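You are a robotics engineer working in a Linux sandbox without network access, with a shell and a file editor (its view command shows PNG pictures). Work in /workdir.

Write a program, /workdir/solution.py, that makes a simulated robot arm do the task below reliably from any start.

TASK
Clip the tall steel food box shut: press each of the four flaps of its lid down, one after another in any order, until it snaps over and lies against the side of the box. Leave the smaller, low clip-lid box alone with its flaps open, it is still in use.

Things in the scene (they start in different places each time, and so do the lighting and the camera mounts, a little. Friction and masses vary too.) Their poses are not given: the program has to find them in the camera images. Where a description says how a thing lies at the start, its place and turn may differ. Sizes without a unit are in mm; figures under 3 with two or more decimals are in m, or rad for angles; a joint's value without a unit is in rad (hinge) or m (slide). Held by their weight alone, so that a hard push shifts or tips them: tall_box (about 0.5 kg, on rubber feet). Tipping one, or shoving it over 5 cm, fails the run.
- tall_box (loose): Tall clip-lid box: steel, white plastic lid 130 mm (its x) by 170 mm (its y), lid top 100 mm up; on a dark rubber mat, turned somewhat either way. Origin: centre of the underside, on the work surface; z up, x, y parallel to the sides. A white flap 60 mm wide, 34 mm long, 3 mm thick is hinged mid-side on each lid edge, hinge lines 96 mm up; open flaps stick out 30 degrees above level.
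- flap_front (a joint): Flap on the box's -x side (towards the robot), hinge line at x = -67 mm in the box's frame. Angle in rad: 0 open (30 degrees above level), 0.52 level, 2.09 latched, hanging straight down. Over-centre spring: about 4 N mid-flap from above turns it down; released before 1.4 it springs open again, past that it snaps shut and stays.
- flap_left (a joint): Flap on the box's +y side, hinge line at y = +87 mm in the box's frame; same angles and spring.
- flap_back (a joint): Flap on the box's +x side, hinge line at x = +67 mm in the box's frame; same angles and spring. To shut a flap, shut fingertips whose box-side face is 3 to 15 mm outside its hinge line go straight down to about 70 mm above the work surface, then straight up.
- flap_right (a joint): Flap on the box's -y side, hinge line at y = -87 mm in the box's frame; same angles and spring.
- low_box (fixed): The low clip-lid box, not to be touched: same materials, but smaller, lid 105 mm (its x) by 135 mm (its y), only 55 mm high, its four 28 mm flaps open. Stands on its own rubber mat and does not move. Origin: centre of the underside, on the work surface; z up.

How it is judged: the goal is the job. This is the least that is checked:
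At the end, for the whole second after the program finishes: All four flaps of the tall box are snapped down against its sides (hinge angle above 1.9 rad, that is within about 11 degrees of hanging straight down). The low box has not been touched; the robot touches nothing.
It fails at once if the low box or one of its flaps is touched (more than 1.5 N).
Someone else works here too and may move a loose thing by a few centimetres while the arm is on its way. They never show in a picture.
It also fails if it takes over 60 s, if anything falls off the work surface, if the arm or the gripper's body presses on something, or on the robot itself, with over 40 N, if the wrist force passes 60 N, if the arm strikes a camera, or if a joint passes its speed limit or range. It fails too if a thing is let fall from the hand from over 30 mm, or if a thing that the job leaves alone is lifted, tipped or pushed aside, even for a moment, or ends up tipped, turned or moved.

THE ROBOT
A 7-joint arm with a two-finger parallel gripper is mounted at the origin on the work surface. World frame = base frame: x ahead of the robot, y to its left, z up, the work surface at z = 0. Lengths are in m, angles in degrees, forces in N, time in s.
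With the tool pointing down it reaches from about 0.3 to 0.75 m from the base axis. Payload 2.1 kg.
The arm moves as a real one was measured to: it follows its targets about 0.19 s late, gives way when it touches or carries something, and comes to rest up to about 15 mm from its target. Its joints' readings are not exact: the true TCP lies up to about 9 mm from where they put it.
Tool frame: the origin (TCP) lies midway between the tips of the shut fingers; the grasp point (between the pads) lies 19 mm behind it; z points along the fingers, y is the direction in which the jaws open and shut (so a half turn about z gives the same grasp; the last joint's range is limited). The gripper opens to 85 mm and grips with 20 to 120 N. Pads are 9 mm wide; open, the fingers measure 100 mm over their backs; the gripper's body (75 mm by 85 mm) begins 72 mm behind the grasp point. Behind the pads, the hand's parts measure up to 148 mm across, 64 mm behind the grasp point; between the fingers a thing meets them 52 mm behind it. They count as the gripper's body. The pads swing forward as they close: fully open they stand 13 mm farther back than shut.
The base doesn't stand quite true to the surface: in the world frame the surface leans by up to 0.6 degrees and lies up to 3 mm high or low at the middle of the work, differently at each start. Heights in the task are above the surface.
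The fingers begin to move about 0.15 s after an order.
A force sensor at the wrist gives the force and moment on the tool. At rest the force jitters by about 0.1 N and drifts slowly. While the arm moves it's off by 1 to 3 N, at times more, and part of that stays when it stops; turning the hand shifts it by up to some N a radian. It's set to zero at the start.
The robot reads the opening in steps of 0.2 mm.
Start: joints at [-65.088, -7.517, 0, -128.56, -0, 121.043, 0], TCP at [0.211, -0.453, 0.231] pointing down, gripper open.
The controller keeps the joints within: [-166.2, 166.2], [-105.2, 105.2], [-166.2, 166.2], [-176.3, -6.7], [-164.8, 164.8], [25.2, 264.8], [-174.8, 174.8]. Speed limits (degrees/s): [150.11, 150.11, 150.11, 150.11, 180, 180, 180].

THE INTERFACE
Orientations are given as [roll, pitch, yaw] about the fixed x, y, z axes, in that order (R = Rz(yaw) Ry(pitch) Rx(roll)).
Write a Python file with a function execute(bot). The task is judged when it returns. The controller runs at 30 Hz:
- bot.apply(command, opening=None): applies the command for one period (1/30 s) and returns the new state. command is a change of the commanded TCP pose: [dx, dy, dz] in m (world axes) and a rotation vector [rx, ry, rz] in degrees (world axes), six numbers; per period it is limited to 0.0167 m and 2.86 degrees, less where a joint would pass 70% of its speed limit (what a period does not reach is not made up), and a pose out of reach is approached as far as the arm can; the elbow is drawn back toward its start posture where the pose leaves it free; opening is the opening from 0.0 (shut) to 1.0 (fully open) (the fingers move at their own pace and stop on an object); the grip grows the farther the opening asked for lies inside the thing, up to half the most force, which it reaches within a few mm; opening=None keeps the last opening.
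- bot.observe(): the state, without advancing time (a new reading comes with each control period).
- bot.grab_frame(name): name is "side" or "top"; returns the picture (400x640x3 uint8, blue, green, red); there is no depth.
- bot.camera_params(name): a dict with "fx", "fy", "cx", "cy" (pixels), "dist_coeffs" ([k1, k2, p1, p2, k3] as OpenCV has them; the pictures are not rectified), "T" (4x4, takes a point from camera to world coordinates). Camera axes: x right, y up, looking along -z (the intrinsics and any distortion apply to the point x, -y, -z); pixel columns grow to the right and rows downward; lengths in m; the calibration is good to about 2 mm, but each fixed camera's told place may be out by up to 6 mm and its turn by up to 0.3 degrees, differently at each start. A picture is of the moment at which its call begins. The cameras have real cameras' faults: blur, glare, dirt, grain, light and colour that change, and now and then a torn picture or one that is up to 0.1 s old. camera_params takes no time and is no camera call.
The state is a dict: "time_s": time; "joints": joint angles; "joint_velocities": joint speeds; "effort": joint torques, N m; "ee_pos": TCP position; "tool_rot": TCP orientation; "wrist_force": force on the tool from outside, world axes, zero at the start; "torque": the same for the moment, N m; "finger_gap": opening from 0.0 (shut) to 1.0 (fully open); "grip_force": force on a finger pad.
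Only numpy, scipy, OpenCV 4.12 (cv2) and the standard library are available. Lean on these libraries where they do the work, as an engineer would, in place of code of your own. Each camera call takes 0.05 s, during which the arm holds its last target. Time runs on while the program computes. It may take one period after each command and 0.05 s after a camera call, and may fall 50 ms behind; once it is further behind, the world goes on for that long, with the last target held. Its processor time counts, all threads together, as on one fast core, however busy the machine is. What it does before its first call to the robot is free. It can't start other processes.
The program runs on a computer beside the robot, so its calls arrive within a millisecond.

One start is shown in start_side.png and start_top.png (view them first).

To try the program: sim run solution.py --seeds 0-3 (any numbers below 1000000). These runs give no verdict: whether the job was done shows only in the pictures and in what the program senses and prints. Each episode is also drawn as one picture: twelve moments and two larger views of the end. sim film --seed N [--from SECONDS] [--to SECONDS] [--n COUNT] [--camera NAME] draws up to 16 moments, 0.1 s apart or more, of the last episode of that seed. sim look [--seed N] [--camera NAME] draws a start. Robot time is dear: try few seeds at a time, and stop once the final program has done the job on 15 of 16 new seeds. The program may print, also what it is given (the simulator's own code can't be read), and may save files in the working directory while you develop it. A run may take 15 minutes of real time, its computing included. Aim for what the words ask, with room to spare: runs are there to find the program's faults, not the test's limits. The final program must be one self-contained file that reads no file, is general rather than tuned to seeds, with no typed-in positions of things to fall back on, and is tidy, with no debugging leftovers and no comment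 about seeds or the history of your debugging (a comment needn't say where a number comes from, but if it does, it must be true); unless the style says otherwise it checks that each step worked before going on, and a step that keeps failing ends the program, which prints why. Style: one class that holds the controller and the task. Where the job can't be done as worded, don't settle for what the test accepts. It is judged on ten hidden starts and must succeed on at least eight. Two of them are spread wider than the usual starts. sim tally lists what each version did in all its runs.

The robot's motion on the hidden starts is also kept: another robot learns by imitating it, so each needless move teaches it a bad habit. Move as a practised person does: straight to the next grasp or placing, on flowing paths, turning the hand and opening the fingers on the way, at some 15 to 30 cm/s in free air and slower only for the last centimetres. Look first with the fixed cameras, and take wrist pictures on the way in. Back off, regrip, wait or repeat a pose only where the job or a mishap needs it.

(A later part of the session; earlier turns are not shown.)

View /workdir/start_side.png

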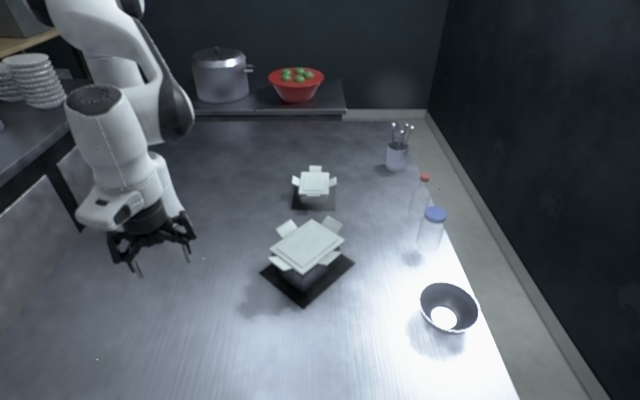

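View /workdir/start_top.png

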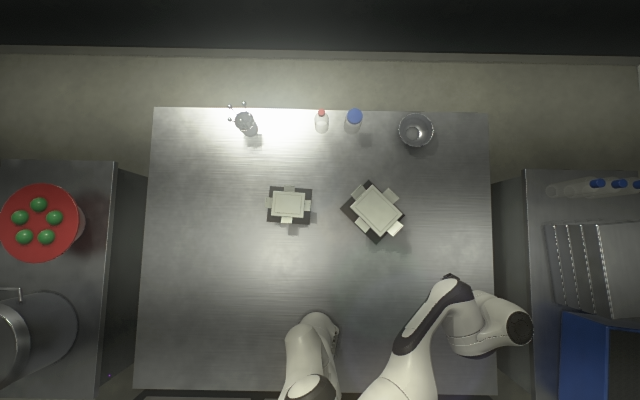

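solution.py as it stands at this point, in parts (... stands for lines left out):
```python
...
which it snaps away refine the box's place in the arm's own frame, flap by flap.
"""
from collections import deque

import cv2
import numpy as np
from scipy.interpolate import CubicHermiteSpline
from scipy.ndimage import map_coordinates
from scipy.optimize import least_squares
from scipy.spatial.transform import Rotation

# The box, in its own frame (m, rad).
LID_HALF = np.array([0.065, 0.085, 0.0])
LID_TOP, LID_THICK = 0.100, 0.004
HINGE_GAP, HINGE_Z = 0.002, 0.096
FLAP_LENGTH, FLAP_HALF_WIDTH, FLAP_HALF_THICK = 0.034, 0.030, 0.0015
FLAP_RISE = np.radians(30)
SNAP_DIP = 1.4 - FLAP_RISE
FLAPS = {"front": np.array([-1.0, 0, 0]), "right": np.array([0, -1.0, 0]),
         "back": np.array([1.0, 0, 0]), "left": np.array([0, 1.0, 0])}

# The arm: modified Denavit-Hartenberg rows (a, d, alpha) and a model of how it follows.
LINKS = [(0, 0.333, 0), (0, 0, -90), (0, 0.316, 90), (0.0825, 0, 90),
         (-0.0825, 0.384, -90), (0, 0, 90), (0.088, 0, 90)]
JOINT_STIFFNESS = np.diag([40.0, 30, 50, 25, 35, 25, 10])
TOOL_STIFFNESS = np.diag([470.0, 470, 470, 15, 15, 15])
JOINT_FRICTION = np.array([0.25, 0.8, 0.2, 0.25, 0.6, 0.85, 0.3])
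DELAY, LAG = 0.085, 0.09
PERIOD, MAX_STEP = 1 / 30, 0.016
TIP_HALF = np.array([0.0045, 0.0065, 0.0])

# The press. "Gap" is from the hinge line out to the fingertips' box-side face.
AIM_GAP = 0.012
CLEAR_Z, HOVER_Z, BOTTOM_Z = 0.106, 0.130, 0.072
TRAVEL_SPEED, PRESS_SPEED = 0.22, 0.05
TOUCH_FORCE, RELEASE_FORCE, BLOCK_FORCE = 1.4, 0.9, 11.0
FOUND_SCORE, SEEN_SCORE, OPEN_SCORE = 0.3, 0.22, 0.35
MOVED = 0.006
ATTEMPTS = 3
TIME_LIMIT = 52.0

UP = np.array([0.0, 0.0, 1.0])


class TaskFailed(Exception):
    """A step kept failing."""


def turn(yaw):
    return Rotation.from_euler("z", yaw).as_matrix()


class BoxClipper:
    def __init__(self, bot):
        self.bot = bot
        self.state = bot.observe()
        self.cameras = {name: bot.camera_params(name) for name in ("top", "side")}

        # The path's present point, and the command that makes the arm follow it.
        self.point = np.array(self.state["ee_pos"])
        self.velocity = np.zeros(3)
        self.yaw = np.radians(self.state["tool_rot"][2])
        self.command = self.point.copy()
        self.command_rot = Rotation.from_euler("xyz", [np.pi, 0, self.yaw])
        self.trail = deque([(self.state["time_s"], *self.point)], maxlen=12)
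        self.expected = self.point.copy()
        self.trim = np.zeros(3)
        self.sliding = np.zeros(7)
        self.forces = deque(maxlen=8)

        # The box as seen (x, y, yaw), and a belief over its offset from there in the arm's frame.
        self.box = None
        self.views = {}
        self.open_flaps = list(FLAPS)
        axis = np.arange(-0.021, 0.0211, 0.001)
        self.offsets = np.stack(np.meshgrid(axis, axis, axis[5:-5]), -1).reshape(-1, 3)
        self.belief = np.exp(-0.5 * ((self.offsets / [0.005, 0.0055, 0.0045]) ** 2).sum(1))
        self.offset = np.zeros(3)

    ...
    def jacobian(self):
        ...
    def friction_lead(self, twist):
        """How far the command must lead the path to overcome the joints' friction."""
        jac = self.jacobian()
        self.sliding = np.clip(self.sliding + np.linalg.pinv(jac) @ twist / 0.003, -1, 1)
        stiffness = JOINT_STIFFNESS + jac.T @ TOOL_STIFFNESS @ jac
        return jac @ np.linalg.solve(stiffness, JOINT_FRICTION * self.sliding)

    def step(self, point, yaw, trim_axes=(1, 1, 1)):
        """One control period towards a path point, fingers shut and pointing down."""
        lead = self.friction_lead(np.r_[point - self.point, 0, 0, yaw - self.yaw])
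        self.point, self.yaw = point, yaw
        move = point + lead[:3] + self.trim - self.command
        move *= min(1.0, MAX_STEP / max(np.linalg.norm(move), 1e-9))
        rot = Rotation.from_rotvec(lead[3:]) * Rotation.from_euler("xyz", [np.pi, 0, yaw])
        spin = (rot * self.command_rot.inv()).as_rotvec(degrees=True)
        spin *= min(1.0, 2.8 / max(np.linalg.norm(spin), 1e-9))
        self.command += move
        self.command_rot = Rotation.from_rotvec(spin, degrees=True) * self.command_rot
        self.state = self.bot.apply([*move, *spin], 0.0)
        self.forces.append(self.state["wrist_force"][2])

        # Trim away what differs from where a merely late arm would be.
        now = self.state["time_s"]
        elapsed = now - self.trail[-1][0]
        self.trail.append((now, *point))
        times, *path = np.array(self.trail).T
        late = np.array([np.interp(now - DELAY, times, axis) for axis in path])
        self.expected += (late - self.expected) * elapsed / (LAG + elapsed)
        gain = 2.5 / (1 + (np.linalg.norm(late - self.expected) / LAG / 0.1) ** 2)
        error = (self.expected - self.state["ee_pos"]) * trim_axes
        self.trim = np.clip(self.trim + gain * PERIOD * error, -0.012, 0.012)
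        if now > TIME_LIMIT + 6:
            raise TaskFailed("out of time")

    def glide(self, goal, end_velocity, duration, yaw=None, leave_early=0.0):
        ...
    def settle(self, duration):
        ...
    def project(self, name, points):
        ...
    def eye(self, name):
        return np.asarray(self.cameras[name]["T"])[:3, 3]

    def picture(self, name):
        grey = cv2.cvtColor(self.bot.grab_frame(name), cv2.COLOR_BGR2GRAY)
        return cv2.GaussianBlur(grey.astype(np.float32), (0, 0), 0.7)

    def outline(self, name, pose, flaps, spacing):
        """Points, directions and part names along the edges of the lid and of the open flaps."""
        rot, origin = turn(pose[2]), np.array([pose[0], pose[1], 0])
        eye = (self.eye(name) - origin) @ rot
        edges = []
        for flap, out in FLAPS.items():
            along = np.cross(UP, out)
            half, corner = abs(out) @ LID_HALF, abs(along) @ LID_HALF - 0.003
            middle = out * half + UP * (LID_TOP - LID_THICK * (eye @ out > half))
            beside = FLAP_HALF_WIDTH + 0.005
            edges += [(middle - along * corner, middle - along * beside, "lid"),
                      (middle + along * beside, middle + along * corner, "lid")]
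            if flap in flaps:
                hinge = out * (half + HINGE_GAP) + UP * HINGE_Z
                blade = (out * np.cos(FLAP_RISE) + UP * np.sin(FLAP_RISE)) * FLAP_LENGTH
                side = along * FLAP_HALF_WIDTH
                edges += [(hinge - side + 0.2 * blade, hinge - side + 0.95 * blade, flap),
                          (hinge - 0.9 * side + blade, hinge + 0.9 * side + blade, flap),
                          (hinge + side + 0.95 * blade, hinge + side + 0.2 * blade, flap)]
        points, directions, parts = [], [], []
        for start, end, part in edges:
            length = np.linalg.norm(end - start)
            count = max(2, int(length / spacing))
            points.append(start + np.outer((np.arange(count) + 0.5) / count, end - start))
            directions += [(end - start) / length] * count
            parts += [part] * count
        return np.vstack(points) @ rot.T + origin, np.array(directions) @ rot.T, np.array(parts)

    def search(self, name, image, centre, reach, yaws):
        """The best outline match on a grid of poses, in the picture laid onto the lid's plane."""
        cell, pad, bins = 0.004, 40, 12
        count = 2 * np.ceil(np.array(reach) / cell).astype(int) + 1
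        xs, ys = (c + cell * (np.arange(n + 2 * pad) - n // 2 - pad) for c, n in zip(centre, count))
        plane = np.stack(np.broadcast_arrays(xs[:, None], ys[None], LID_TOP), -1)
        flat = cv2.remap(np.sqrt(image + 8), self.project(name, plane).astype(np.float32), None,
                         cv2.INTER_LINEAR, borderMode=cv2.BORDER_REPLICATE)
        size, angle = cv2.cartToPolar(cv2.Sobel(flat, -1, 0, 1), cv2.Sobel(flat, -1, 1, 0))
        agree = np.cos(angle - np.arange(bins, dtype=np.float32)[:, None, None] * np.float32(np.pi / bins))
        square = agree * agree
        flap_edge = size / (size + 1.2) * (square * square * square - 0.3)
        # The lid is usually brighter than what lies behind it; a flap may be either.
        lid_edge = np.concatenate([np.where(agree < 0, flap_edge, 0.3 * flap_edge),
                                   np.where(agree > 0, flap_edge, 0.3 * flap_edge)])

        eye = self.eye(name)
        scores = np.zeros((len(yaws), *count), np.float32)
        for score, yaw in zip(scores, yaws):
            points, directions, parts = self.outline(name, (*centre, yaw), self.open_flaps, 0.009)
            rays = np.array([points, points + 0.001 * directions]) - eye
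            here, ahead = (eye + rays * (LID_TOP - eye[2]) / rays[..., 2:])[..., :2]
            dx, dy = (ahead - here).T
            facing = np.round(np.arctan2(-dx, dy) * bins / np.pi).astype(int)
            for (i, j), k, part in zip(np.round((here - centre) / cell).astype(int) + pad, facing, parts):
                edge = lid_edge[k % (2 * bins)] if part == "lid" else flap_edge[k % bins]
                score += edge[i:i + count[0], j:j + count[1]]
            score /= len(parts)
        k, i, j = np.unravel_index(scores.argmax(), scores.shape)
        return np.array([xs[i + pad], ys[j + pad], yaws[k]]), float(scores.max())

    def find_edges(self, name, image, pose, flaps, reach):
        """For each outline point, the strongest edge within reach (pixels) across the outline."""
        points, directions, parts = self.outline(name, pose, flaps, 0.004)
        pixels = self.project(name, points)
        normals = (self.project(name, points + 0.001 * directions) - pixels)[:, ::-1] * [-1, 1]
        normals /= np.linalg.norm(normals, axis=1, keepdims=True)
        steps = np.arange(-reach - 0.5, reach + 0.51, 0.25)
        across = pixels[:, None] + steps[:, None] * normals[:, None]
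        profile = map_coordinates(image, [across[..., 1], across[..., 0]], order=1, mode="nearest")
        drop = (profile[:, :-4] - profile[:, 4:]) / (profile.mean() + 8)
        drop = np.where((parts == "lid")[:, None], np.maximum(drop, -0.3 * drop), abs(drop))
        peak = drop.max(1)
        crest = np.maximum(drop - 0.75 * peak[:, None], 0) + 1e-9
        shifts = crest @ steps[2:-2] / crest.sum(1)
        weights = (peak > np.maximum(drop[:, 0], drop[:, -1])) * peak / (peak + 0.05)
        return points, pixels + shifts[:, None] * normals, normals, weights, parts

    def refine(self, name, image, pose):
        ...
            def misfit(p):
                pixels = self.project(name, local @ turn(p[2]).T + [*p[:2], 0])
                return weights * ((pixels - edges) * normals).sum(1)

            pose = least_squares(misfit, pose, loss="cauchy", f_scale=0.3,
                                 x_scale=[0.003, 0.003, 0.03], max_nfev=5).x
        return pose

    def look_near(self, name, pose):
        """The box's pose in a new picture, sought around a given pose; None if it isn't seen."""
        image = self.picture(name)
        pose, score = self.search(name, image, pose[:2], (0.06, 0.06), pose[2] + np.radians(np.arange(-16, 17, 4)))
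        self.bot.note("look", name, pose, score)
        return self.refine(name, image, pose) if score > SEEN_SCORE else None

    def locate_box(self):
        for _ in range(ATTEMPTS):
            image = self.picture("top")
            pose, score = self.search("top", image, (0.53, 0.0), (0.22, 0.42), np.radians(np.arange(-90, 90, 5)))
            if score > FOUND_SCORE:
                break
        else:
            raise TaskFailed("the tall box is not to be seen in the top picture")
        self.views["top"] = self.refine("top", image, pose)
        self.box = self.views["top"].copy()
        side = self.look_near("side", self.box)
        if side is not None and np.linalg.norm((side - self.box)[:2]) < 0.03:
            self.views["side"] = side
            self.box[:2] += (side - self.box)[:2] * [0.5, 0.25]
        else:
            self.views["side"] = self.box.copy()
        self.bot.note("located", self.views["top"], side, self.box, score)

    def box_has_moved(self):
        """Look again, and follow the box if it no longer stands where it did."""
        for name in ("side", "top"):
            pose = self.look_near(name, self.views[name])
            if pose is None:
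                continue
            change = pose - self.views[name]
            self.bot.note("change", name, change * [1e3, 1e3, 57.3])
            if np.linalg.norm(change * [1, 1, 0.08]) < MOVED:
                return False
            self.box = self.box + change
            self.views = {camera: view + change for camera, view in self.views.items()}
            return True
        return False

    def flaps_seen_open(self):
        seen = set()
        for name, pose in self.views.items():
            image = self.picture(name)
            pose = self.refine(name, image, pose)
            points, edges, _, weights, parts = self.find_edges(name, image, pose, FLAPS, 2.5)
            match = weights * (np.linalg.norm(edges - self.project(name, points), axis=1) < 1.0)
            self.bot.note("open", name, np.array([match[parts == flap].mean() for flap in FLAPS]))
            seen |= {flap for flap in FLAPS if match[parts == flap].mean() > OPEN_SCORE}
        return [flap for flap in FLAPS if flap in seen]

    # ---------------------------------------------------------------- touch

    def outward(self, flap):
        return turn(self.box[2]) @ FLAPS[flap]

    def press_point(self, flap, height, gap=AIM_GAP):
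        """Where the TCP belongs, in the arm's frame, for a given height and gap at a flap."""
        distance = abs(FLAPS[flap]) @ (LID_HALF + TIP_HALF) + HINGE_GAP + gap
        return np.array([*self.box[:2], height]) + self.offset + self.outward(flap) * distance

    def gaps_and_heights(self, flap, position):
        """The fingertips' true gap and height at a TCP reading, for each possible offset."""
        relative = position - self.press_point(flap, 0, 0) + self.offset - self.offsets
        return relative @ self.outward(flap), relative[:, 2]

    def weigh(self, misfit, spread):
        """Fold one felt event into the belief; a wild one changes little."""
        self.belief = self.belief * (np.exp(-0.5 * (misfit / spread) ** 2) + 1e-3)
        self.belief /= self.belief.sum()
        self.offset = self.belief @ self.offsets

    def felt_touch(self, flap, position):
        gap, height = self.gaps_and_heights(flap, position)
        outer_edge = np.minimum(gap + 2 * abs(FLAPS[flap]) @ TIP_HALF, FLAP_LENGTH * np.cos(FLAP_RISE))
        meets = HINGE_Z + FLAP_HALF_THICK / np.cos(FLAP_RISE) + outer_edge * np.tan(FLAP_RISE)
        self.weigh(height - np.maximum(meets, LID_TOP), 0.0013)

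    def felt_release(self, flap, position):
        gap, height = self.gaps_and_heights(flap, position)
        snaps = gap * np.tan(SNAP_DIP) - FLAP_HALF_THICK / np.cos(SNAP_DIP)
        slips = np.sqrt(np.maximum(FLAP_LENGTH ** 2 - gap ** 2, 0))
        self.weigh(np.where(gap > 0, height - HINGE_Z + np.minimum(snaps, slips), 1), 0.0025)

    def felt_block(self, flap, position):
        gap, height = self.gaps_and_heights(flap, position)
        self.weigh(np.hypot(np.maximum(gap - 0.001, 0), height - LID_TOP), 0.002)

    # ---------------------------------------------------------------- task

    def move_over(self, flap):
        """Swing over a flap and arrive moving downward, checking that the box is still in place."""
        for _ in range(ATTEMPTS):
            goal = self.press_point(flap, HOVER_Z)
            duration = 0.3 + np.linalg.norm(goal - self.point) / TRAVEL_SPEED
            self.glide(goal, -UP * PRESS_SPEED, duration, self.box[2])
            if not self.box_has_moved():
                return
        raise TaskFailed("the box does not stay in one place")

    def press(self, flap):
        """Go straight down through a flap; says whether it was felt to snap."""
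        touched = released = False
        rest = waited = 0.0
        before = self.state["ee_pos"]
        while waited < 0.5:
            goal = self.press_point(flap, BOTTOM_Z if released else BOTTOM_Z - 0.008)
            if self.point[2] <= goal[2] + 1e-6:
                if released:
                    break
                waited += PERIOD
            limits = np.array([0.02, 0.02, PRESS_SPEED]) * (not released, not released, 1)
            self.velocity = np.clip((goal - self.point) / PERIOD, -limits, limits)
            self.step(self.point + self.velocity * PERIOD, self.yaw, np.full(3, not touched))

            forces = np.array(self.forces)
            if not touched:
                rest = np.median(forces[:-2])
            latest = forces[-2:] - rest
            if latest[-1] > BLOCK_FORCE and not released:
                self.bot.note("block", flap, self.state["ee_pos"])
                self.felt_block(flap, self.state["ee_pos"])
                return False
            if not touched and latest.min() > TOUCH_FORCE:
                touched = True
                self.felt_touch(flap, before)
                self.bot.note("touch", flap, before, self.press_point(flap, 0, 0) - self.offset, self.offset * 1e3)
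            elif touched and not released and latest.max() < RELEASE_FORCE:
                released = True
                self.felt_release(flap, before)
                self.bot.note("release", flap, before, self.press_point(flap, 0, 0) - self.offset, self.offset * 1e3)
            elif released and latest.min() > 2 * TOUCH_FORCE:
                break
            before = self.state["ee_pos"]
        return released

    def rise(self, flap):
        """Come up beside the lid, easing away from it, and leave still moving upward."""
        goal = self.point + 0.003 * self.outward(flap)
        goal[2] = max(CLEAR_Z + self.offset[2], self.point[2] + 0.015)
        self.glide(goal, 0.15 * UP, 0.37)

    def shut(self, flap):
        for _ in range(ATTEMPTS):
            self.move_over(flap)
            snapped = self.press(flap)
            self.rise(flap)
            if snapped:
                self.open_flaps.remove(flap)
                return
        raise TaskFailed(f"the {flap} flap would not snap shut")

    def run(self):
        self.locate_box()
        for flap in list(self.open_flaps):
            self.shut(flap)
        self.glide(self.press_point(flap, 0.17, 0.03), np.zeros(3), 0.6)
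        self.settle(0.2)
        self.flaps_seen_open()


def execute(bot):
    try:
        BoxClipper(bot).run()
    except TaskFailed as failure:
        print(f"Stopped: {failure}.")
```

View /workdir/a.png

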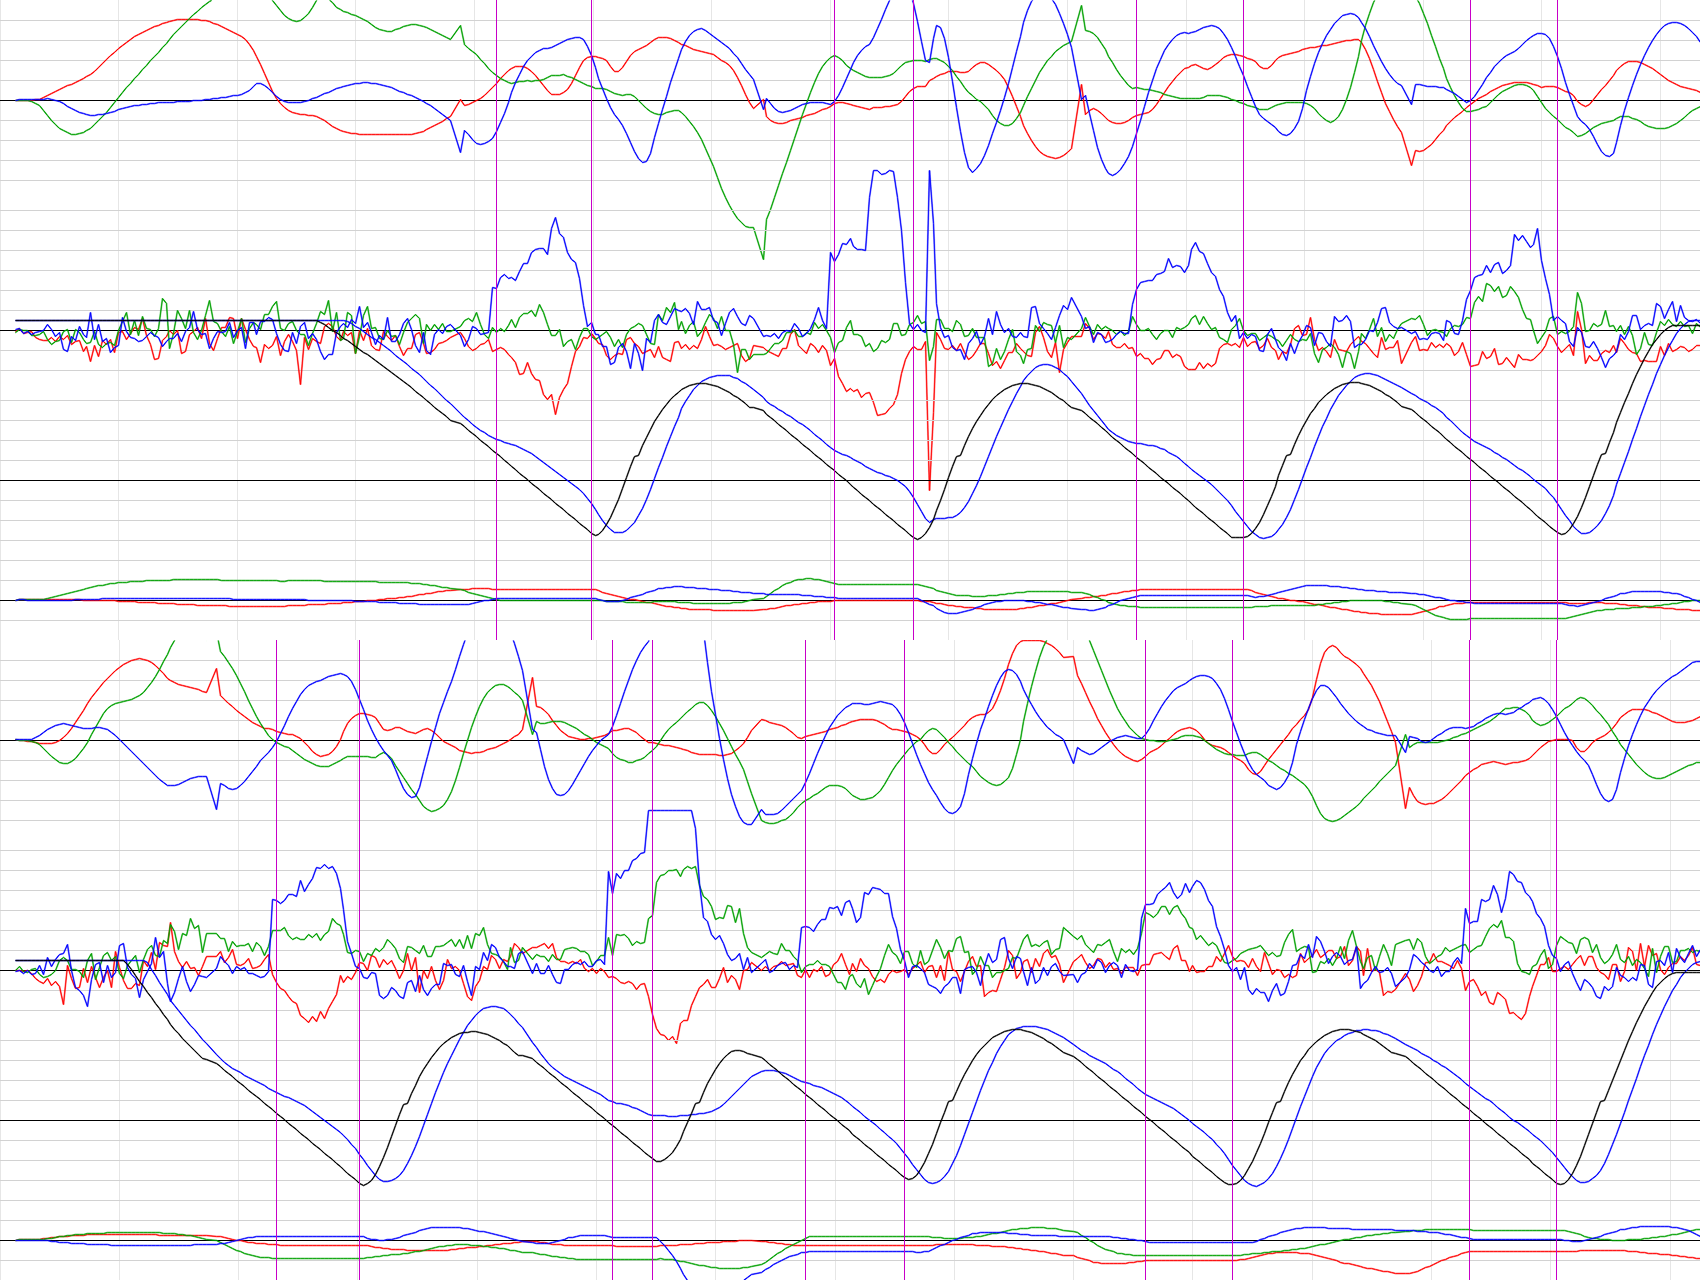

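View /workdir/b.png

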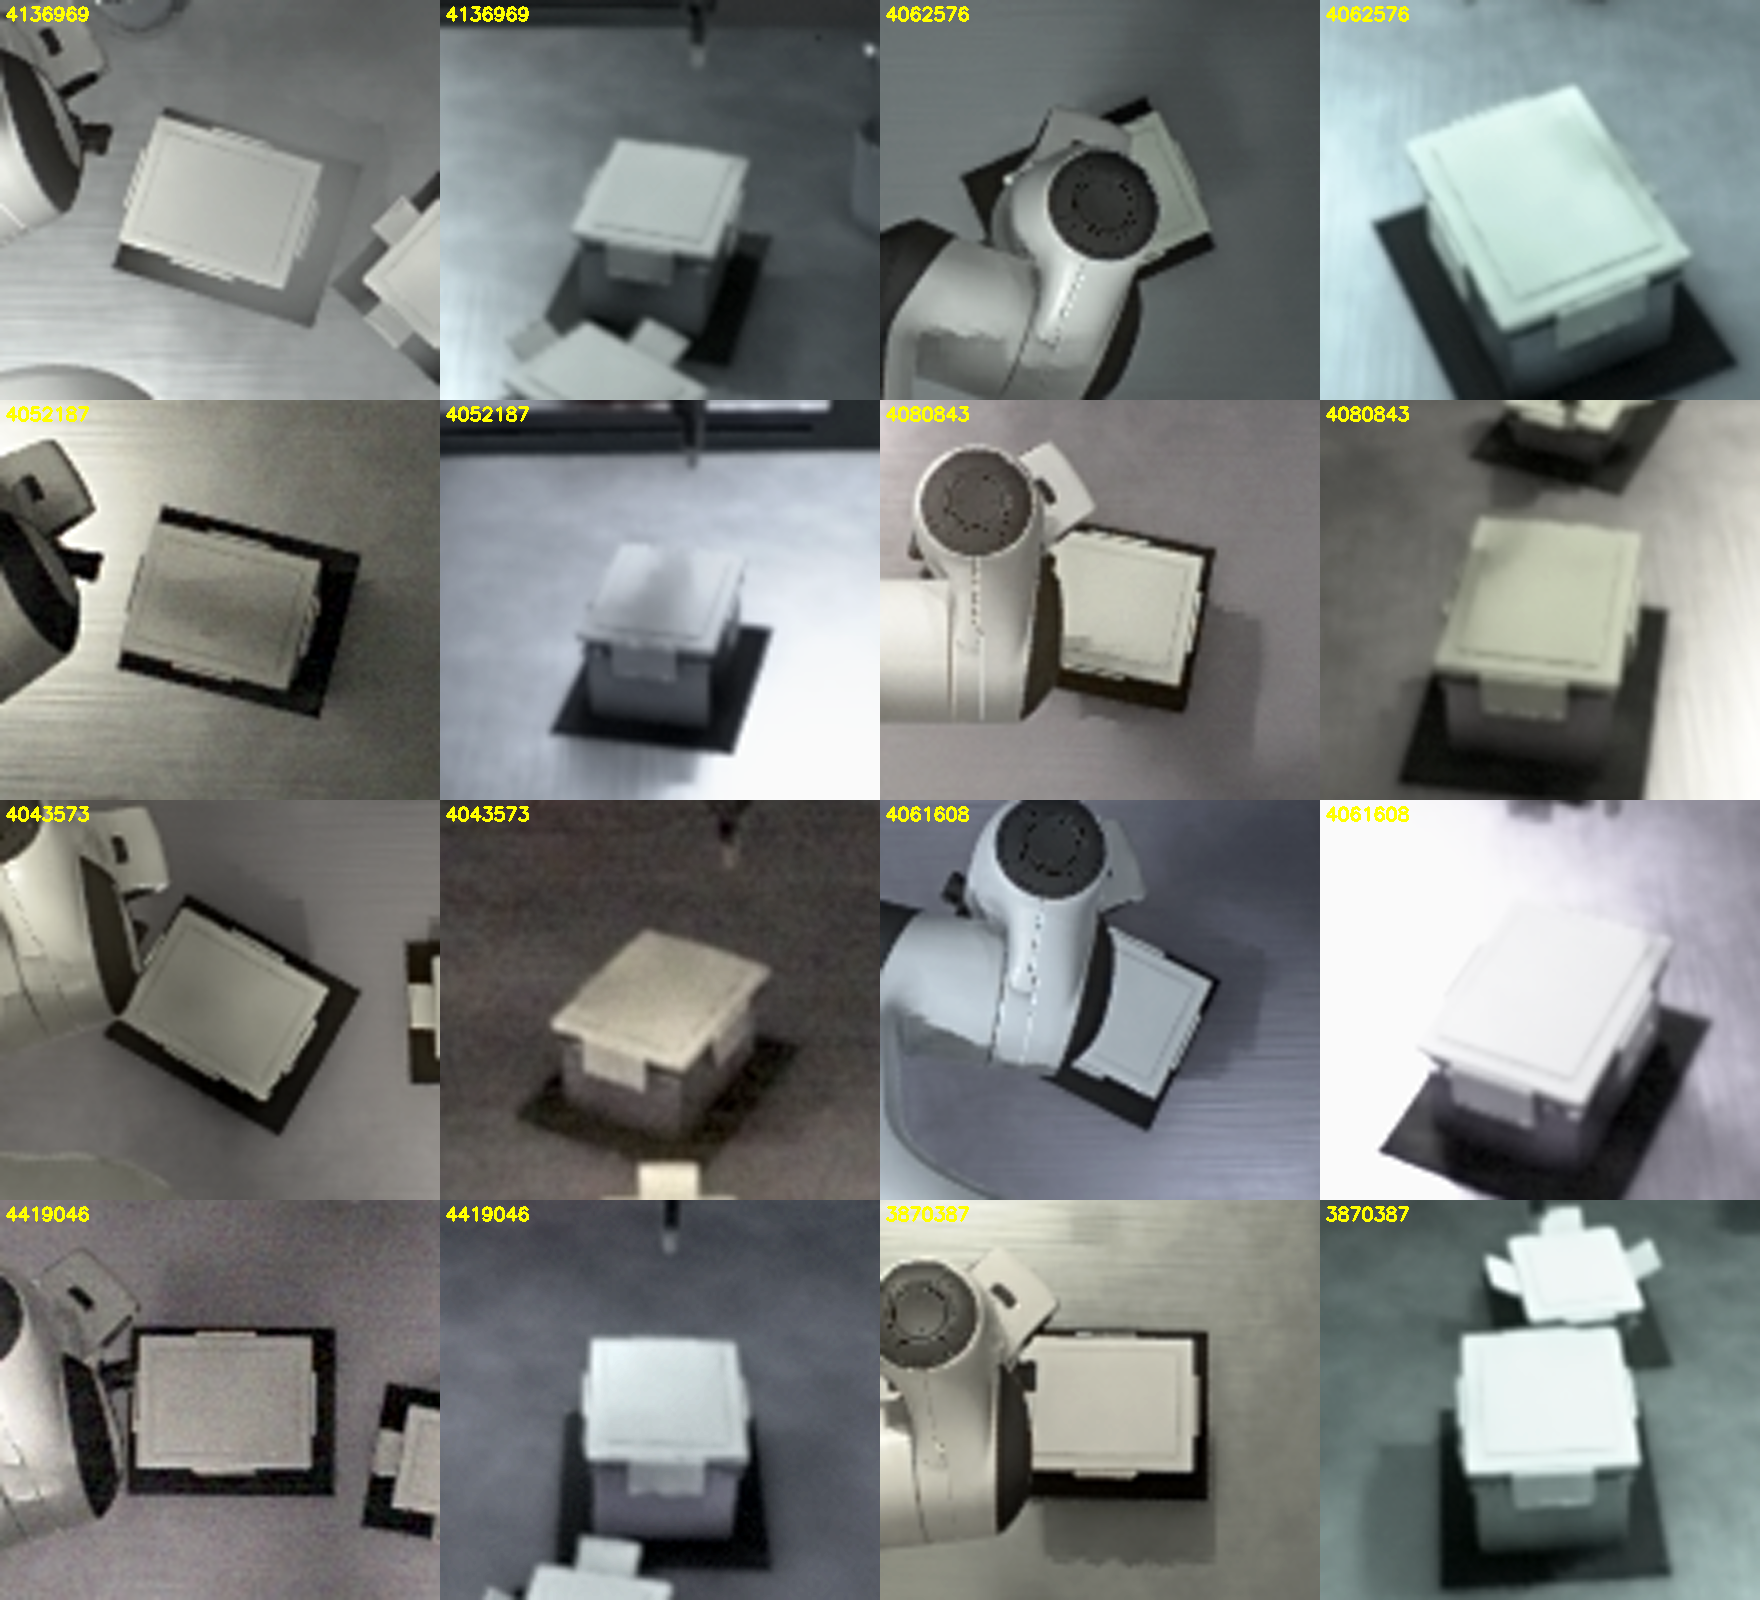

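```bash
cd /workdir; cat > cal.py <<'E'
import pickle,glob,numpy as np,sys
from solution import *
np.set_printoptions(precision=1,suppress=True,linewidth=200)
R=[];ER=[];O=[]
for f in sorted(glob.glob(sys.argv[1] if len(sys.argv)>1 else 'data/r_*')):
    d=pickle.load(open(f,'rb')); T=turn(d['box'][2]); ev=[]
    t=np.array([s['time_s'] for s in d['L']])
    for n in d['N']:
        if n[1] in('touch','release'):
            o=T@FLAPS[n[2]]; ev.append((n[1],n[2],(n[3]-n[4])@o*1e3,n[3][2]*1e3,o))
            s=d['L'][np.argmin(abs(t-n[0]))]
            if n[1]=='touch': ER.append([list(FLAPS).index(n[2]),(s['ee_pos']-s['exp'])@o*1e3,s['trim']@o*1e3])
    def res(x):
        r=[]
        for k,fl,g,z,o in ev:
            g=g-x@o; z=z-x[2]
            r.append(z-97.7-.577*min(g+2e3*abs(FLAPS[fl])@TIP_HALF,29.4) if k=='touch' else (z-98.4+1.21*g)/2)
        return np.array(r)
    x=least_squares(res,d['offset']*1e3,loss='soft_l1').x; r=res(x)
    loc=[n for n in d['N'] if n[1]=='located'][0]
    print(f[7:14],d['box'][:2]*1e3,x,r,(loc[3]-loc[2])[:2]*1e3)
    if len(r)==8: R.append(r)
    a=np.arctan2(d['box'][1],d['box'][0]); O.append(x@turn(a))
print(np.mean(R,0),np.std(R,0)); print('radial,tangential,z',np.mean(O,0),np.std(O,0))
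ER=np.array(ER)
for k in range(4):
    e=ER[ER[:,0]==k]; print(k,'err',e[:,1].mean().round(1),e[:,1].std().round(1),'without trim',(e[:,1]-e[:,2]).mean().round(1),(e[:,1]-e[:,2]).std().round(1))
E
python3 cal.py
```

```text
3870387 [512.6 -48.5] [10.4 -2.4  5. ] [-0.7 -0.4 -1.4 -1.7  2.6  0.6  0.7  0.5] [-3.5  4.4]
4043573 [536.5 104.6] [10.3 -1.7  6.2] [ 0.4  0.6 -0.3 -1.   0.4  1.4 -0.4 -1.4] [-0.1  3.5]
4052187 [482.7 262.1] [ 0.  -2.7  5.1] [ 0.3 -2.3 -0.6 -1.9  0.5 -1.4  1.6  0.4] [-2.4  4.2]
4061608 [ 503.1 -192. ] [ 6.  -5.   0.7] [ 1.2  0.1 -0.7 -1.6 -0.2 -1.4  0.8  0.3] [-0.7 -4.4]
4062576 [ 514.2 -273. ] [  6.7 -11.3   4.1] [ 0.  -2.6  0.7  0.7 -0.5 -0.  -4.1  0.4 -0.8] [  5.4 -14.7]
4080843 [ 501.7 -112.3] [3.6 1.1 0.4] [ 0.  -3.1 -0.2 -1.9  2.5 -0.1  0.4 -0.3] [ 1.6 -2.7]
4136969 [598.1 195.1] [ 3.9 -4.9  8.1] [ 0.4 -2.6  0.  -2.9  0.5 -1.9  0.9 -0.4] [-6.9  2.7]
4419046 [553.4  66.6] [ 8.5 -2.2  6. ] [-0.   0.  -0.1 -1.   1.1  1.1 -0.2 -1.4] [4.6 9.8]
[ 0.3 -1.1 -0.5 -1.7  1.1 -0.2  0.5 -0.3] [0.5 1.4 0.4 0.6 1.  1.2 0.6 0.7]
radial,tangential,z [ 6.4 -3.   4.5] [4.2 2.5 2.5]
0 err -1.1 0.9 without trim -1.0 2.0
1 err -0.2 2.6 without trim -0.5 2.6
2 err -0.7 0.8 without trim -0.8 2.8
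3 err -1.3 1.3 without trim 1.3 1.8
```

```bash
cd /workdir; python3 - <<'E'
s=open('solution.py').read()
def rep(a,b):
    global s
    assert s.count(a)==1,a
    s=s.replace(a,b)
def cut(a,b,new):
    global s
    i=s.index(a); j=s.index(b,i) if b else len(s)
    s=s[:i]+new+s[j:]
rep("import map_coordinates","import gaussian_filter, map_coordinates")
rep("SNAP_DIP = 1.4 - FLAP_RISE\n","SNAP_DIP = 1.4 - FLAP_RISE\nSNAP_REACH = FLAP_LENGTH * np.cos(SNAP_DIP)\n")
cut("TIP_HALF =","class TaskFailed",'''TIP_HALF = np.array([0.0045, 0.0065, 0.0])
# Joint readings less true TCP: usual value (outward from the base, leftward, up) and spread.
READING_BIAS = np.array([0.0055, -0.002, 0.004])
READING_SPREAD = np.array([0.0045, 0.0045, 0.0035])

# The press. "Gap" is from the hinge line out to the fingertips' box-side face.
AIM_GAP = 0.0118
CLEAR_Z, HOVER_Z, BOTTOM_Z, LOWEST_Z, PARK_Z = 0.106, 0.130, 0.072, 0.064, 0.160
TRAVEL_SPEED, RISE_SPEED, PRESS_SPEED, CREEP_SPEED = 0.22, 0.14, 0.05, 0.015
TOUCH_FORCE, RELEASE_FORCE, BLOCK_FORCE = 1.4, 0.9, 10.0

# Outline match scores.
FOUND_SCORE, SEEN_SCORE, MOVED_MARGIN, OPEN_SCORE = 0.25, 0.22, 0.08, 0.4

ATTEMPTS = 4
TIME_LIMIT = 57.0
UP = np.array([0.0, 0.0, 1.0])


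''')
cut("        axis = np.arange(-0.021","    # -----",'''        axis = np.linspace(-0.021, 0.021, 43)
        self.errors = np.stack(np.meshgrid(axis, axis, axis[7:-7], indexing="ij"), -1)
        self.offsets = self.belief = self.offset = None

''')
rep('''        gain = 2.5 / (1 + (np.linalg.norm(late - self.expected) / LAG / 0.1) ** 2)
        error = (self.expected - self.state["ee_pos"]) * trim_axes
        self.trim = np.clip(self.trim + gain * PERIOD * error, -0.012, 0.012)
        if now > TIME_LIMIT + 6:
''','''        if trimming:
            speed = np.linalg.norm(late - self.expected) / LAG
            gain = 3.0 / (1 + (speed / 0.08) ** 4)
            error = self.expected - self.state["ee_pos"]
            self.trim = np.clip(self.trim + gain * PERIOD * error, -0.012, 0.012)
        if now > TIME_LIMIT:
''')
rep("trim_axes=(1, 1, 1)","trimming=False")
rep("# Trim away what differs from where a merely late arm would be.","# In slow, free motion, trim away what differs from where a merely late arm would be.")
cut("    def glide","    # -----",'''    def glide(self, goal, end_velocity, duration, yaw=None, trimming=False):
        """Follow a smooth curve that carries on from the present motion."""
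        times = PERIOD * np.arange(1, round(duration / PERIOD) + 1)
        curve = CubicHermiteSpline([0, times[-1]],
                                   [[*self.point, self.yaw], [*goal, self.yaw if yaw is None else yaw]],
                                   [[*self.velocity, 0], [*end_velocity, 0]])
        for t, pose in zip(times, curve(times)):
            self.step(pose[:3], pose[3], trimming and t > 0.5 * duration)
        self.velocity = np.array(end_velocity)

''')
rep('''    def outline(self, name, pose, flaps, spacing):
        """Points, directions and part names along the edges of the lid and of the open flaps."""''','''    def outline(self, name, pose, open_flaps, spacing):
        """Points, directions and part names along the edges of the lid and flaps a camera sees."""''')
cut("            if flap in flaps:","        points, directions, parts = [], [], []",'''            hinge = out * (half + HINGE_GAP) + UP * HINGE_Z
            if flap in open_flaps:
                blade = (out * np.cos(FLAP_RISE) + UP * np.sin(FLAP_RISE)) * FLAP_LENGTH
            elif (eye - hinge) @ out > 0.3 * np.linalg.norm(eye - hinge):
                blade = -UP * FLAP_LENGTH
            else:
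                continue
            side = along * FLAP_HALF_WIDTH
            edges += [(hinge - side + 0.2 * blade, hinge - side + 0.95 * blade, flap),
                      (hinge - 0.9 * side + blade, hinge + 0.9 * side + blade, flap),
                      (hinge + side + 0.95 * blade, hinge + side + 0.2 * blade, flap)]
''')
rep('"""The best outline match on a grid of poses, in the picture laid onto the lid\'s plane."""','"""A grid of poses and how well each matches the picture, laid onto the lid\'s plane."""')
rep('''        k, i, j = np.unravel_index(scores.argmax(), scores.shape)
        return np.array([xs[i + pad], ys[j + pad], yaws[k]]), float(scores.max())
''','''        grid_yaw, grid_x, grid_y = np.meshgrid(yaws, xs[pad:-pad], ys[pad:-pad], indexing="ij")
        return np.stack([grid_x, grid_y, grid_yaw], -1).reshape(-1, 3), scores.ravel()

    def search_near(self, name, image):
        """As search, around where this camera last saw the box; the poses are changes from there."""
        pose = self.views[name]
        poses, scores = self.search(name, image, pose[:2], (0.07, 0.07), pose[2] + np.radians(np.arange(-20, 21, 4)))
        return poses - pose, scores
''')
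rep("pose, flaps, reach)","pose, open_flaps, reach)"); rep("self.outline(name, pose, flaps, 0.004)","self.outline(name, pose, open_flaps, 0.004)")
cut("    def look_near",None,'''    def locate_box(self):
        """Find the tall box from above, and average in the side camera where that sees it too."""
        for _ in range(ATTEMPTS):
            image = self.picture("top")
            poses, scores = self.search("top", image, (0.53, 0.0), (0.22, 0.42), np.radians(np.arange(-90, 90, 5)))
            if scores.max() > FOUND_SCORE:
                break
        else:
            raise TaskFailed("the tall box is not to be seen in the top picture")
        self.bot.note("found", scores.max())
        top = self.refine("top", image, poses[scores.argmax()])
        image = self.picture("side")
        poses, scores = self.search("side", image, top[:2], (0.02, 0.028), top[2:])
        side = self.refine("side", image, poses[scores.argmax()]) if scores.max() > SEEN_SCORE else top
        self.views = {"top": top, "side": side}
        self.box = top + (side - top) * [0.5, 0.25, 0]
        self.reset_belief()
        self.bot.note("located", top, side, self.box, scores.max())

    def follow_box(self):
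        """Look again; if the box clearly stands elsewhere, take up its new pose and say so."""
        images, scores = {}, {}
        for name in ("side", "top"):
            images[name] = self.picture(name)
            changes, scores[name] = self.search_near(name, images[name])
            total = sum(scores.values())
            unmoved = total[(abs(changes) < [0.005, 0.005, 0.08]).all(1)].max()
            self.bot.note("look", name, changes[total.argmax()], round(total.max(), 2), round(unmoved, 2))
            if unmoved > max(SEEN_SCORE, total.max() - 0.02):
                return False
        best = total.argmax()
        if total[best] < max(SEEN_SCORE, unmoved + MOVED_MARGIN):
            return False
        name = max(scores, key=lambda camera: scores[camera][best])
        change = self.refine(name, images[name], self.views[name] + changes[best]) - self.views[name]
        self.box = self.box + change
        self.views = {camera: view + change for camera, view in self.views.items()}
        self.reset_belief()
        self.bot.note("MOVED", name, change)
        return True

    def flaps_seen_open(self):
        """The flaps whose open outline fits the side picture well, and better than the shut one."""
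        image = self.picture("side")
        pose = self.refine("side", image, self.views["side"])
        fits = []
        for open_flaps in (FLAPS, ()):
            points, edges, _, weights, parts = self.find_edges("side", image, pose, open_flaps, 2.5)
            match = weights * (np.linalg.norm(edges - self.project("side", points), axis=1) < 1.2)
            fits.append({flap: match[parts == flap].mean() for flap in FLAPS if flap in parts})
        as_open, as_shut = fits
        self.bot.note("open", np.array([[fit.get(flap, 0) for flap in FLAPS] for fit in fits]).ravel())
        return [flap for flap in FLAPS if as_open[flap] > max(OPEN_SCORE, as_shut.get(flap, 0) + 0.15)]

    # ---------------------------------------------------------------- touch

    def reset_belief(self):
        self.offsets = self.errors + turn(np.arctan2(self.box[1], self.box[0])) @ READING_BIAS
        self.set_belief(np.exp(-0.5 * ((self.errors / READING_SPREAD) ** 2).sum(-1)))

    def set_belief(self, weights):
        self.belief = weights / weights.sum()
        self.offset = np.tensordot(self.belief, self.offsets, 3)

    def weigh(self, misfit, spread):
        """Fold one felt event into the belief; a wild one changes little."""
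        self.set_belief(self.belief * (np.exp(-0.5 * (misfit / spread) ** 2) + 1e-3))

    def outward(self, flap):
        return turn(self.box[2]) @ FLAPS[flap]

    def flap_point(self, flap, gap, height):
        """The TCP for a given gap and height at a flap, if cameras and readings were exact."""
        distance = abs(FLAPS[flap]) @ (LID_HALF + TIP_HALF) + HINGE_GAP + gap
        return np.array([*self.box[:2], height]) + self.outward(flap) * distance

    def press_point(self, flap, height):
        """Where to send the TCP: farther out, away from the lid, while the offset is unsure."""
        doubt = np.sqrt((self.belief * ((self.offsets - self.offset) @ self.outward(flap)) ** 2).sum())
        return self.flap_point(flap, AIM_GAP + 0.5 * doubt, height) + self.offset

    def gap_and_height(self, flap, position, offsets):
        """The fingertips' true gap and height at a TCP reading, for given offsets."""
        relative = position - offsets - self.flap_point(flap, 0, 0)
        return relative @ self.outward(flap), relative[..., 2]

    def felt_touch(self, flap, position):
        """The fingertips' outer edge meets the rising flap: the farther out, the higher."""
        gap, height = self.gap_and_height(flap, position, self.offsets)
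        outer_edge = np.minimum(gap + 2 * abs(FLAPS[flap]) @ TIP_HALF, FLAP_LENGTH * np.cos(FLAP_RISE))
        meets = HINGE_Z + FLAP_HALF_THICK / np.cos(FLAP_RISE) + outer_edge * np.tan(FLAP_RISE)
        self.weigh(height - np.maximum(meets, LID_TOP), 0.0013)

    def felt_release(self, flap, position):
        """Their inner edge loses the flap just past its snap, or off its end: the farther out, the lower."""
        gap, height = self.gap_and_height(flap, position, self.offsets)
        snaps = gap * np.tan(SNAP_DIP) - FLAP_HALF_THICK / np.cos(SNAP_DIP) + 0.002
        slips = np.sqrt(np.maximum(FLAP_LENGTH ** 2 - gap ** 2, 0))
        self.weigh(np.where(gap > 0, height - HINGE_Z + np.minimum(snaps, slips), 1), 0.0028)

    def felt_block(self, flap, position):
        """They stand on the lid or on the hinge."""
        gap, height = self.gap_and_height(flap, position, self.offsets)
        self.weigh(np.hypot(np.maximum(gap - 0.003, 0), height - LID_TOP + 0.001), 0.002)

    def felt_no_snap(self, flap, position):
        """They went all the way down with the flap still pushing: too far out."""
        gap, _ = self.gap_and_height(flap, position, self.offsets)
        self.weigh(np.maximum(SNAP_REACH - gap, 0), 0.002)

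    # ---------------------------------------------------------------- task

    def move_over(self, flap):
        """Swing over a flap and arrive moving downward, checking that the box is still in place."""
        for _ in range(ATTEMPTS):
            goal = self.press_point(flap, HOVER_Z)
            duration = 0.3 + np.linalg.norm(goal - self.point) / TRAVEL_SPEED
            self.glide(goal, -UP * PRESS_SPEED, duration, self.box[2], trimming=True)
            if not self.follow_box():
                return
            self.velocity = UP * PRESS_SPEED
        raise TaskFailed("the box does not stay in one place")

    def press(self, flap):
        """Go straight down through a flap. Returns "snapped", "blocked", "no snap" or "nothing felt"."""
        touch, untouched, rest, waited = None, self.belief, 0.0, 0.0
        goal = self.press_point(flap, LOWEST_Z)
        while waited < 0.4:
            before = self.state["ee_pos"]
            speed = np.clip((self.point[2] - self.offset[2] - BOTTOM_Z) / 0.15, CREEP_SPEED, PRESS_SPEED)
            limits = np.array([CREEP_SPEED, CREEP_SPEED, speed])
            self.velocity = np.clip((goal - self.point) / PERIOD, -limits, limits)
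            self.step(self.point + self.velocity * PERIOD, self.yaw, trimming=touch is None)
            waited += PERIOD * (self.point[2] < goal[2] + 1e-6)

            forces = np.array(self.forces)
            if touch is None:
                rest = np.median(forces[:-2])
            latest = forces[-2:] - rest
            if latest[-1] > BLOCK_FORCE:
                self.bot.note("block", flap, self.state["ee_pos"])
                self.felt_block(flap, self.state["ee_pos"])
                return "blocked"
            if touch is None and latest.min() > TOUCH_FORCE:
                touch = before
                self.felt_touch(flap, touch)
                goal = self.press_point(flap, LOWEST_Z)
                self.bot.note("touch", flap, before, self.flap_point(flap, 0, 0), self.offset * 1e3)
            elif touch is not None and latest.max() < RELEASE_FORCE:
                if touch[2] - before[2] > 0.010:
                    self.felt_release(flap, before)
                    self.bot.note("release", flap, before, self.flap_point(flap, 0, 0), self.offset * 1e3)
                    gap, _ = self.gap_and_height(flap, before, self.offset)
                    return "snapped" if gap < SNAP_REACH else "no snap"
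                # Too short for a flap: it was the sensor's noise.
                touch = None
                self.set_belief(untouched)
                goal = self.press_point(flap, LOWEST_Z)
                self.bot.note("false touch")
        if touch is None:
            return "nothing felt"
        self.felt_no_snap(flap, self.state["ee_pos"])
        return "no snap"

    def rise(self, flap):
        """Come up beside the lid, easing away from it, and leave still moving upward."""
        goal = self.point + 0.003 * self.outward(flap)
        goal[2] = max(CLEAR_Z + self.offset[2], self.state["ee_pos"][2] + 0.015)
        self.velocity = np.zeros(3)
        self.glide(goal, RISE_SPEED * UP, 0.33)

    def shut(self, flap):
        """Press a flap until it snaps, or until there proves to be nothing left to press."""
        for _ in range(ATTEMPTS):
            self.move_over(flap)
            outcome = self.press(flap)
            self.bot.note("outcome", outcome)
            self.rise(flap)
            # The readings' error differs a little from one flap to the next.
            self.set_belief(gaussian_filter(self.belief, 0.8))
            if outcome == "snapped" or (outcome == "nothing felt" and not self.follow_box()):
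                self.open_flaps.remove(flap)
                return outcome
        raise TaskFailed(f"the {flap} flap would not snap shut ({outcome})")

    def run(self):
        self.locate_box()
        felt_down = set()
        for attempt in range(ATTEMPTS):
            for flap in list(self.open_flaps):
                if self.shut(flap) == "nothing felt" and attempt:
                    felt_down.add(flap)
            self.glide(self.flap_point(flap, 0.025, PARK_Z) + self.offset, np.zeros(3), 0.6)
            self.follow_box()
            self.open_flaps = [name for name in self.flaps_seen_open() if name not in felt_down]
            if not self.open_flaps:
                print("All four flaps are shut.")
                return
        raise TaskFailed(f"still open: {', '.join(self.open_flaps)}")


def execute(bot):
    try:
        BoxClipper(bot).run()
    except TaskFailed as failure:
        print(f"Stopped: {failure}.")
''')
open('solution.py','w').write(s)
E
cat > off.py <<'E'
import pickle,glob,numpy as np,sys,time
from solution import *
np.set_printoptions(precision=2,suppress=True,linewidth=200)
class B:
    def __init__(s,d): s.d=d; s.N=[]
    def observe(s): return s.d['L'][0]
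    def camera_params(s,n): return s.d['cams'][n]
    def grab_frame(s,n): return s.im[n]
    def note(s,*a): s.N.append(a)
for f in sorted(glob.glob('data/r_*')):
    d=pickle.load(open(f,'rb')); b=B(d); k=BoxClipper(b)
    top=[x[2] for x in d['F'] if x[0]=='top']; side=[x for x in d['F'] if x[0]=='side']
    b.im=dict(top=top[0],side=side[0][2]); t=time.process_time(); k.locate_box(); print(f,round(time.process_time()-t,2),b.N[0])
    for x in side:
        rel=[n[2] for n in d['N'] if n[1]=='release' and n[0]<x[1]['time_s']]
        k.open_flaps=[q for q in FLAPS if q not in rel]; b.im['side']=x[2]
        t=time.process_time(); ch,sc=k.search_near('side',k.picture('side')); t=time.process_time()-t
        un=sc[(abs(ch) < [0.005, 0.005, 0.08]).all(1)].max(); far=sc[(abs(ch[:,:2])>.015).any(1)].max()
        o=k.flaps_seen_open()
        print('  ',len(rel),f'{t:.3f} best {sc.max():.2f} unmoved {un:.2f} far {far:.2f}',b.N[-1][1],o,'' if o==k.open_flaps else 'XXX')
E
OMP_NUM_THREADS=1 python3 off.py
```

```text
data/r_3870387.pkl 0.46 ('found', np.float32(0.50856346))
   0 0.048 best 0.50 unmoved 0.50 far 0.25 [0.67 0.83 0.8  0.31 0.   0.17 0.   0.  ] ['front', 'right', 'back'] XXX
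   0 0.052 best 0.49 unmoved 0.49 far 0.26 [0.83 0.83 0.8  0.34 0.   0.18 0.   0.  ] ['front', 'right', 'back'] XXX
   1 0.041 best 0.48 unmoved 0.48 far 0.26 [0.05 0.83 0.81 0.24 0.   0.18 0.   0.  ] ['right', 'back'] XXX
   2 0.039 best 0.50 unmoved 0.50 far 0.25 [0.08 0.29 0.78 0.34 0.   0.69 0.   0.  ] ['back'] XXX
   3 0.044 best 0.48 unmoved 0.48 far 0.25 [0.07 0.3  0.06 0.33 0.   0.69 0.   0.  ] [] XXX
   4 0.038 best 0.58 unmoved 0.58 far 0.29 [0.06 0.33 0.06 0.07 0.   0.69 0.   0.  ] [] 
data/r_4043573.pkl 0.37 ('found', np.float32(0.49574763))
   0 0.049 best 0.48 unmoved 0.48 far 0.22 [0.8  0.7  0.75 0.87 0.   0.08 0.14 0.  ] ['front', 'right', 'back', 'left'] 
   0 0.050 best 0.48 unmoved 0.48 far 0.22 [0.8  0.68 0.85 0.81 0.   0.02 0.07 0.  ] ['front', 'right', 'back', 'left'] 
   1 0.040 best 0.43 unmoved 0.43 far 0.21 [0.15 0.64 0.81 0.84 0.   0.15 0.2  0.  ] ['right', 'back', 'left'] 
   2 0.041 best 0.42 unmoved 0.42 far 0.22 [0.13 0.12 0.82 0.37 0.   0.83 0.21 0.  ] ['back'] XXX
   3 0.047 best 0.51 unmoved 0.51 far 0.26 [0.11 0.18 0.11 0.83 0.   0.84 0.53 0.  ] ['left'] 
   4 0.037 best 0.50 unmoved 0.50 far 0.28 [0.12 0.12 0.07 0.15 0.   0.84 0.56 0.  ] [] 
data/r_4052187.pkl 0.34 ('found', np.float32(0.38305292))
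   0 0.051 best 0.32 unmoved 0.32 far 0.18 [0.52 0.69 0.36 0.47 0.   0.06 0.   0.  ] ['front', 'right', 'left'] XXX
   0 0.052 best 0.27 unmoved 0.27 far 0.16 [0.26 0.69 0.37 0.56 0.   0.08 0.   0.  ] ['right', 'left'] XXX
   1 0.047 best 0.27 unmoved 0.27 far 0.21 [0.17 0.69 0.44 0.45 0.   0.08 0.   0.  ] ['right', 'back', 'left'] 
   2 0.040 best 0.31 unmoved 0.31 far 0.20 [0.17 0.78 0.35 0.34 0.   0.63 0.   0.  ] ['right'] XXX
   3 0.048 best 0.32 unmoved 0.32 far 0.20 [0.17 0.67 0.07 0.49 0.   0.58 0.   0.  ] ['left'] 
   4 0.043 best 0.32 unmoved 0.32 far 0.20 [0.18 0.67 0.08 0.06 0.   0.58 0.   0.  ] [] 
data/r_4061608.pkl 0.38 ('found', np.float32(0.4953946))
   0 0.050 best 0.32 unmoved 0.32 far 0.17 [0.19 0.7  0.63 0.2  0.   0.03 0.   0.  ] ['right', 'back'] XXX
   0 0.048 best 0.32 unmoved 0.32 far 0.17 [0.15 0.64 0.63 0.3  0.   0.05 0.   0.  ] ['right', 'back'] XXX
   1 0.043 best 0.36 unmoved 0.36 far 0.20 [0.33 0.74 0.76 0.35 0.   0.05 0.   0.  ] ['right', 'back'] XXX
   2 0.047 best 0.28 unmoved 0.28 far 0.26 [0.   0.16 0.8  0.18 0.   0.74 0.   0.  ] ['back'] XXX
   2 0.044 best 0.23 unmoved 0.22 far 0.23 [0.   0.2  0.39 0.27 0.   0.77 0.   0.  ] [] XXX
   2 0.043 best 0.27 unmoved 0.27 far 0.21 [0.   0.18 0.57 0.32 0.   0.73 0.   0.  ] ['back'] XXX
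   3 0.047 best 0.27 unmoved 0.27 far 0.21 [0.   0.08 0.06 0.14 0.   0.73 0.   0.  ] [] XXX
   4 0.042 best 0.32 unmoved 0.32 far 0.23 [0.   0.09 0.11 0.1  0.   0.72 0.   0.  ] [] 
data/r_4062576.pkl 0.29 ('found', np.float32(0.48650518))
   0 0.049 best 0.51 unmoved 0.51 far 0.18 [0.62 0.86 0.8  0.6  0.   0.38 0.   0.  ] ['front', 'right', 'back', 'left'] 
   0 0.045 best 0.48 unmoved 0.48 far 0.18 [0.61 0.84 0.81 0.45 0.   0.3  0.   0.  ] ['front', 'right', 'back', 'left'] 
   1 0.044 best 0.40 unmoved 0.40 far 0.21 [0.09 0.85 0.76 0.49 0.   0.38 0.   0.  ] ['right', 'back', 'left'] 
   1 0.042 best 0.25 unmoved 0.25 far 0.19 [0.09 0.84 0.26 0.55 0.   0.19 0.   0.  ] ['right', 'left'] XXX
   2 0.042 best 0.51 unmoved 0.51 far 0.21 [0.12 0.07 0.81 0.55 0.   0.65 0.   0.  ] ['back', 'left'] 
   3 0.053 best 0.42 unmoved 0.42 far 0.26 [0.13 0.08 0.08 0.4  0.   0.64 0.   0.  ] ['left'] 
   4 0.042 best 0.50 unmoved 0.50 far 0.27 [0.13 0.08 0.11 0.09 0.   0.64 0.   0.  ] [] 
data/r_4080843.pkl 0.35 ('found', np.float32(0.5759078))
   0 0.043 best 0.49 unmoved 0.49 far 0.21 [0.82 0.85 0.36 0.77 0.   0.09 0.   0.  ] ['front', 'right', 'left'] XXX
   0 0.041 best 0.48 unmoved 0.48 far 0.21 [0.81 0.85 0.39 0.76 0.   0.1  0.   0.  ] ['front', 'right', 'left'] XXX
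   1 0.038 best 0.36 unmoved 0.36 far 0.23 [0.02 0.85 0.51 0.55 0.   0.1  0.   0.  ] ['right', 'back', 'left'] 
   2 0.037 best 0.44 unmoved 0.44 far 0.26 [0.03 0.2  0.49 0.71 0.   0.68 0.   0.  ] ['back', 'left'] 
   3 0.035 best 0.46 unmoved 0.46 far 0.21 [0.04 0.2  0.12 0.74 0.   0.69 0.   0.  ] ['left'] 
   4 0.049 best 0.53 unmoved 0.53 far 0.30 [0.04 0.15 0.15 0.3  0.   0.69 0.   0.  ] [] 
data/r_4136969.pkl 0.25 ('found', np.float32(0.47829708))
   0 0.045 best 0.46 unmoved 0.46 far 0.29 [0.61 0.77 0.84 0.79 0.   0.13 0.   0.  ] ['front', 'right', 'back', 'left'] 
   0 0.052 best 0.38 unmoved 0.38 far 0.22 [0.51 0.79 0.85 0.8  0.   0.11 0.   0.  ] ['front', 'right', 'back', 'left'] 
   1 0.050 best 0.39 unmoved 0.39 far 0.25 [0.04 0.83 0.85 0.8  0.   0.13 0.   0.  ] ['right', 'back', 'left'] 
   2 0.044 best 0.45 unmoved 0.45 far 0.23 [0.03 0.82 0.84 0.78 0.   0.69 0.   0.  ] ['back', 'left'] 
   3 0.039 best 0.45 unmoved 0.45 far 0.26 [0.06 0.82 0.03 0.79 0.   0.68 0.   0.  ] ['left'] 
   4 0.036 best 0.51 unmoved 0.51 far 0.27 [0.07 0.83 0.05 0.09 0.   0.68 0.   0.  ] ['right'] XXX
data/r_4419046.pkl 0.39 ('found', np.float32(0.58300567))
   0 0.045 best 0.51 unmoved 0.51 far 0.25 [0.81 0.66 0.87 0.86 0.   0.13 0.   0.  ] ['front', 'right', 'back', 'left'] 
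   0 0.047 best 0.47 unmoved 0.47 far 0.23 [0.75 0.77 0.78 0.85 0.   0.09 0.   0.  ] ['front', 'right', 'back', 'left'] 
   1 0.045 best 0.44 unmoved 0.44 far 0.24 [0.13 0.65 0.85 0.16 0.   0.11 0.   0.  ] ['right', 'back'] XXX
   2 0.051 best 0.53 unmoved 0.53 far 0.23 [0.13 0.65 0.82 0.86 0.   0.69 0.   0.  ] ['back', 'left'] 
   3 0.046 best 0.53 unmoved 0.53 far 0.25 [0.11 0.68 0.11 0.85 0.   0.71 0.   0.  ] ['left'] 
   4 0.035 best 0.55 unmoved 0.55 far 0.27 [0.14 0.54 0.05 0.09 0.   0.71 0.   0.  ] []
```

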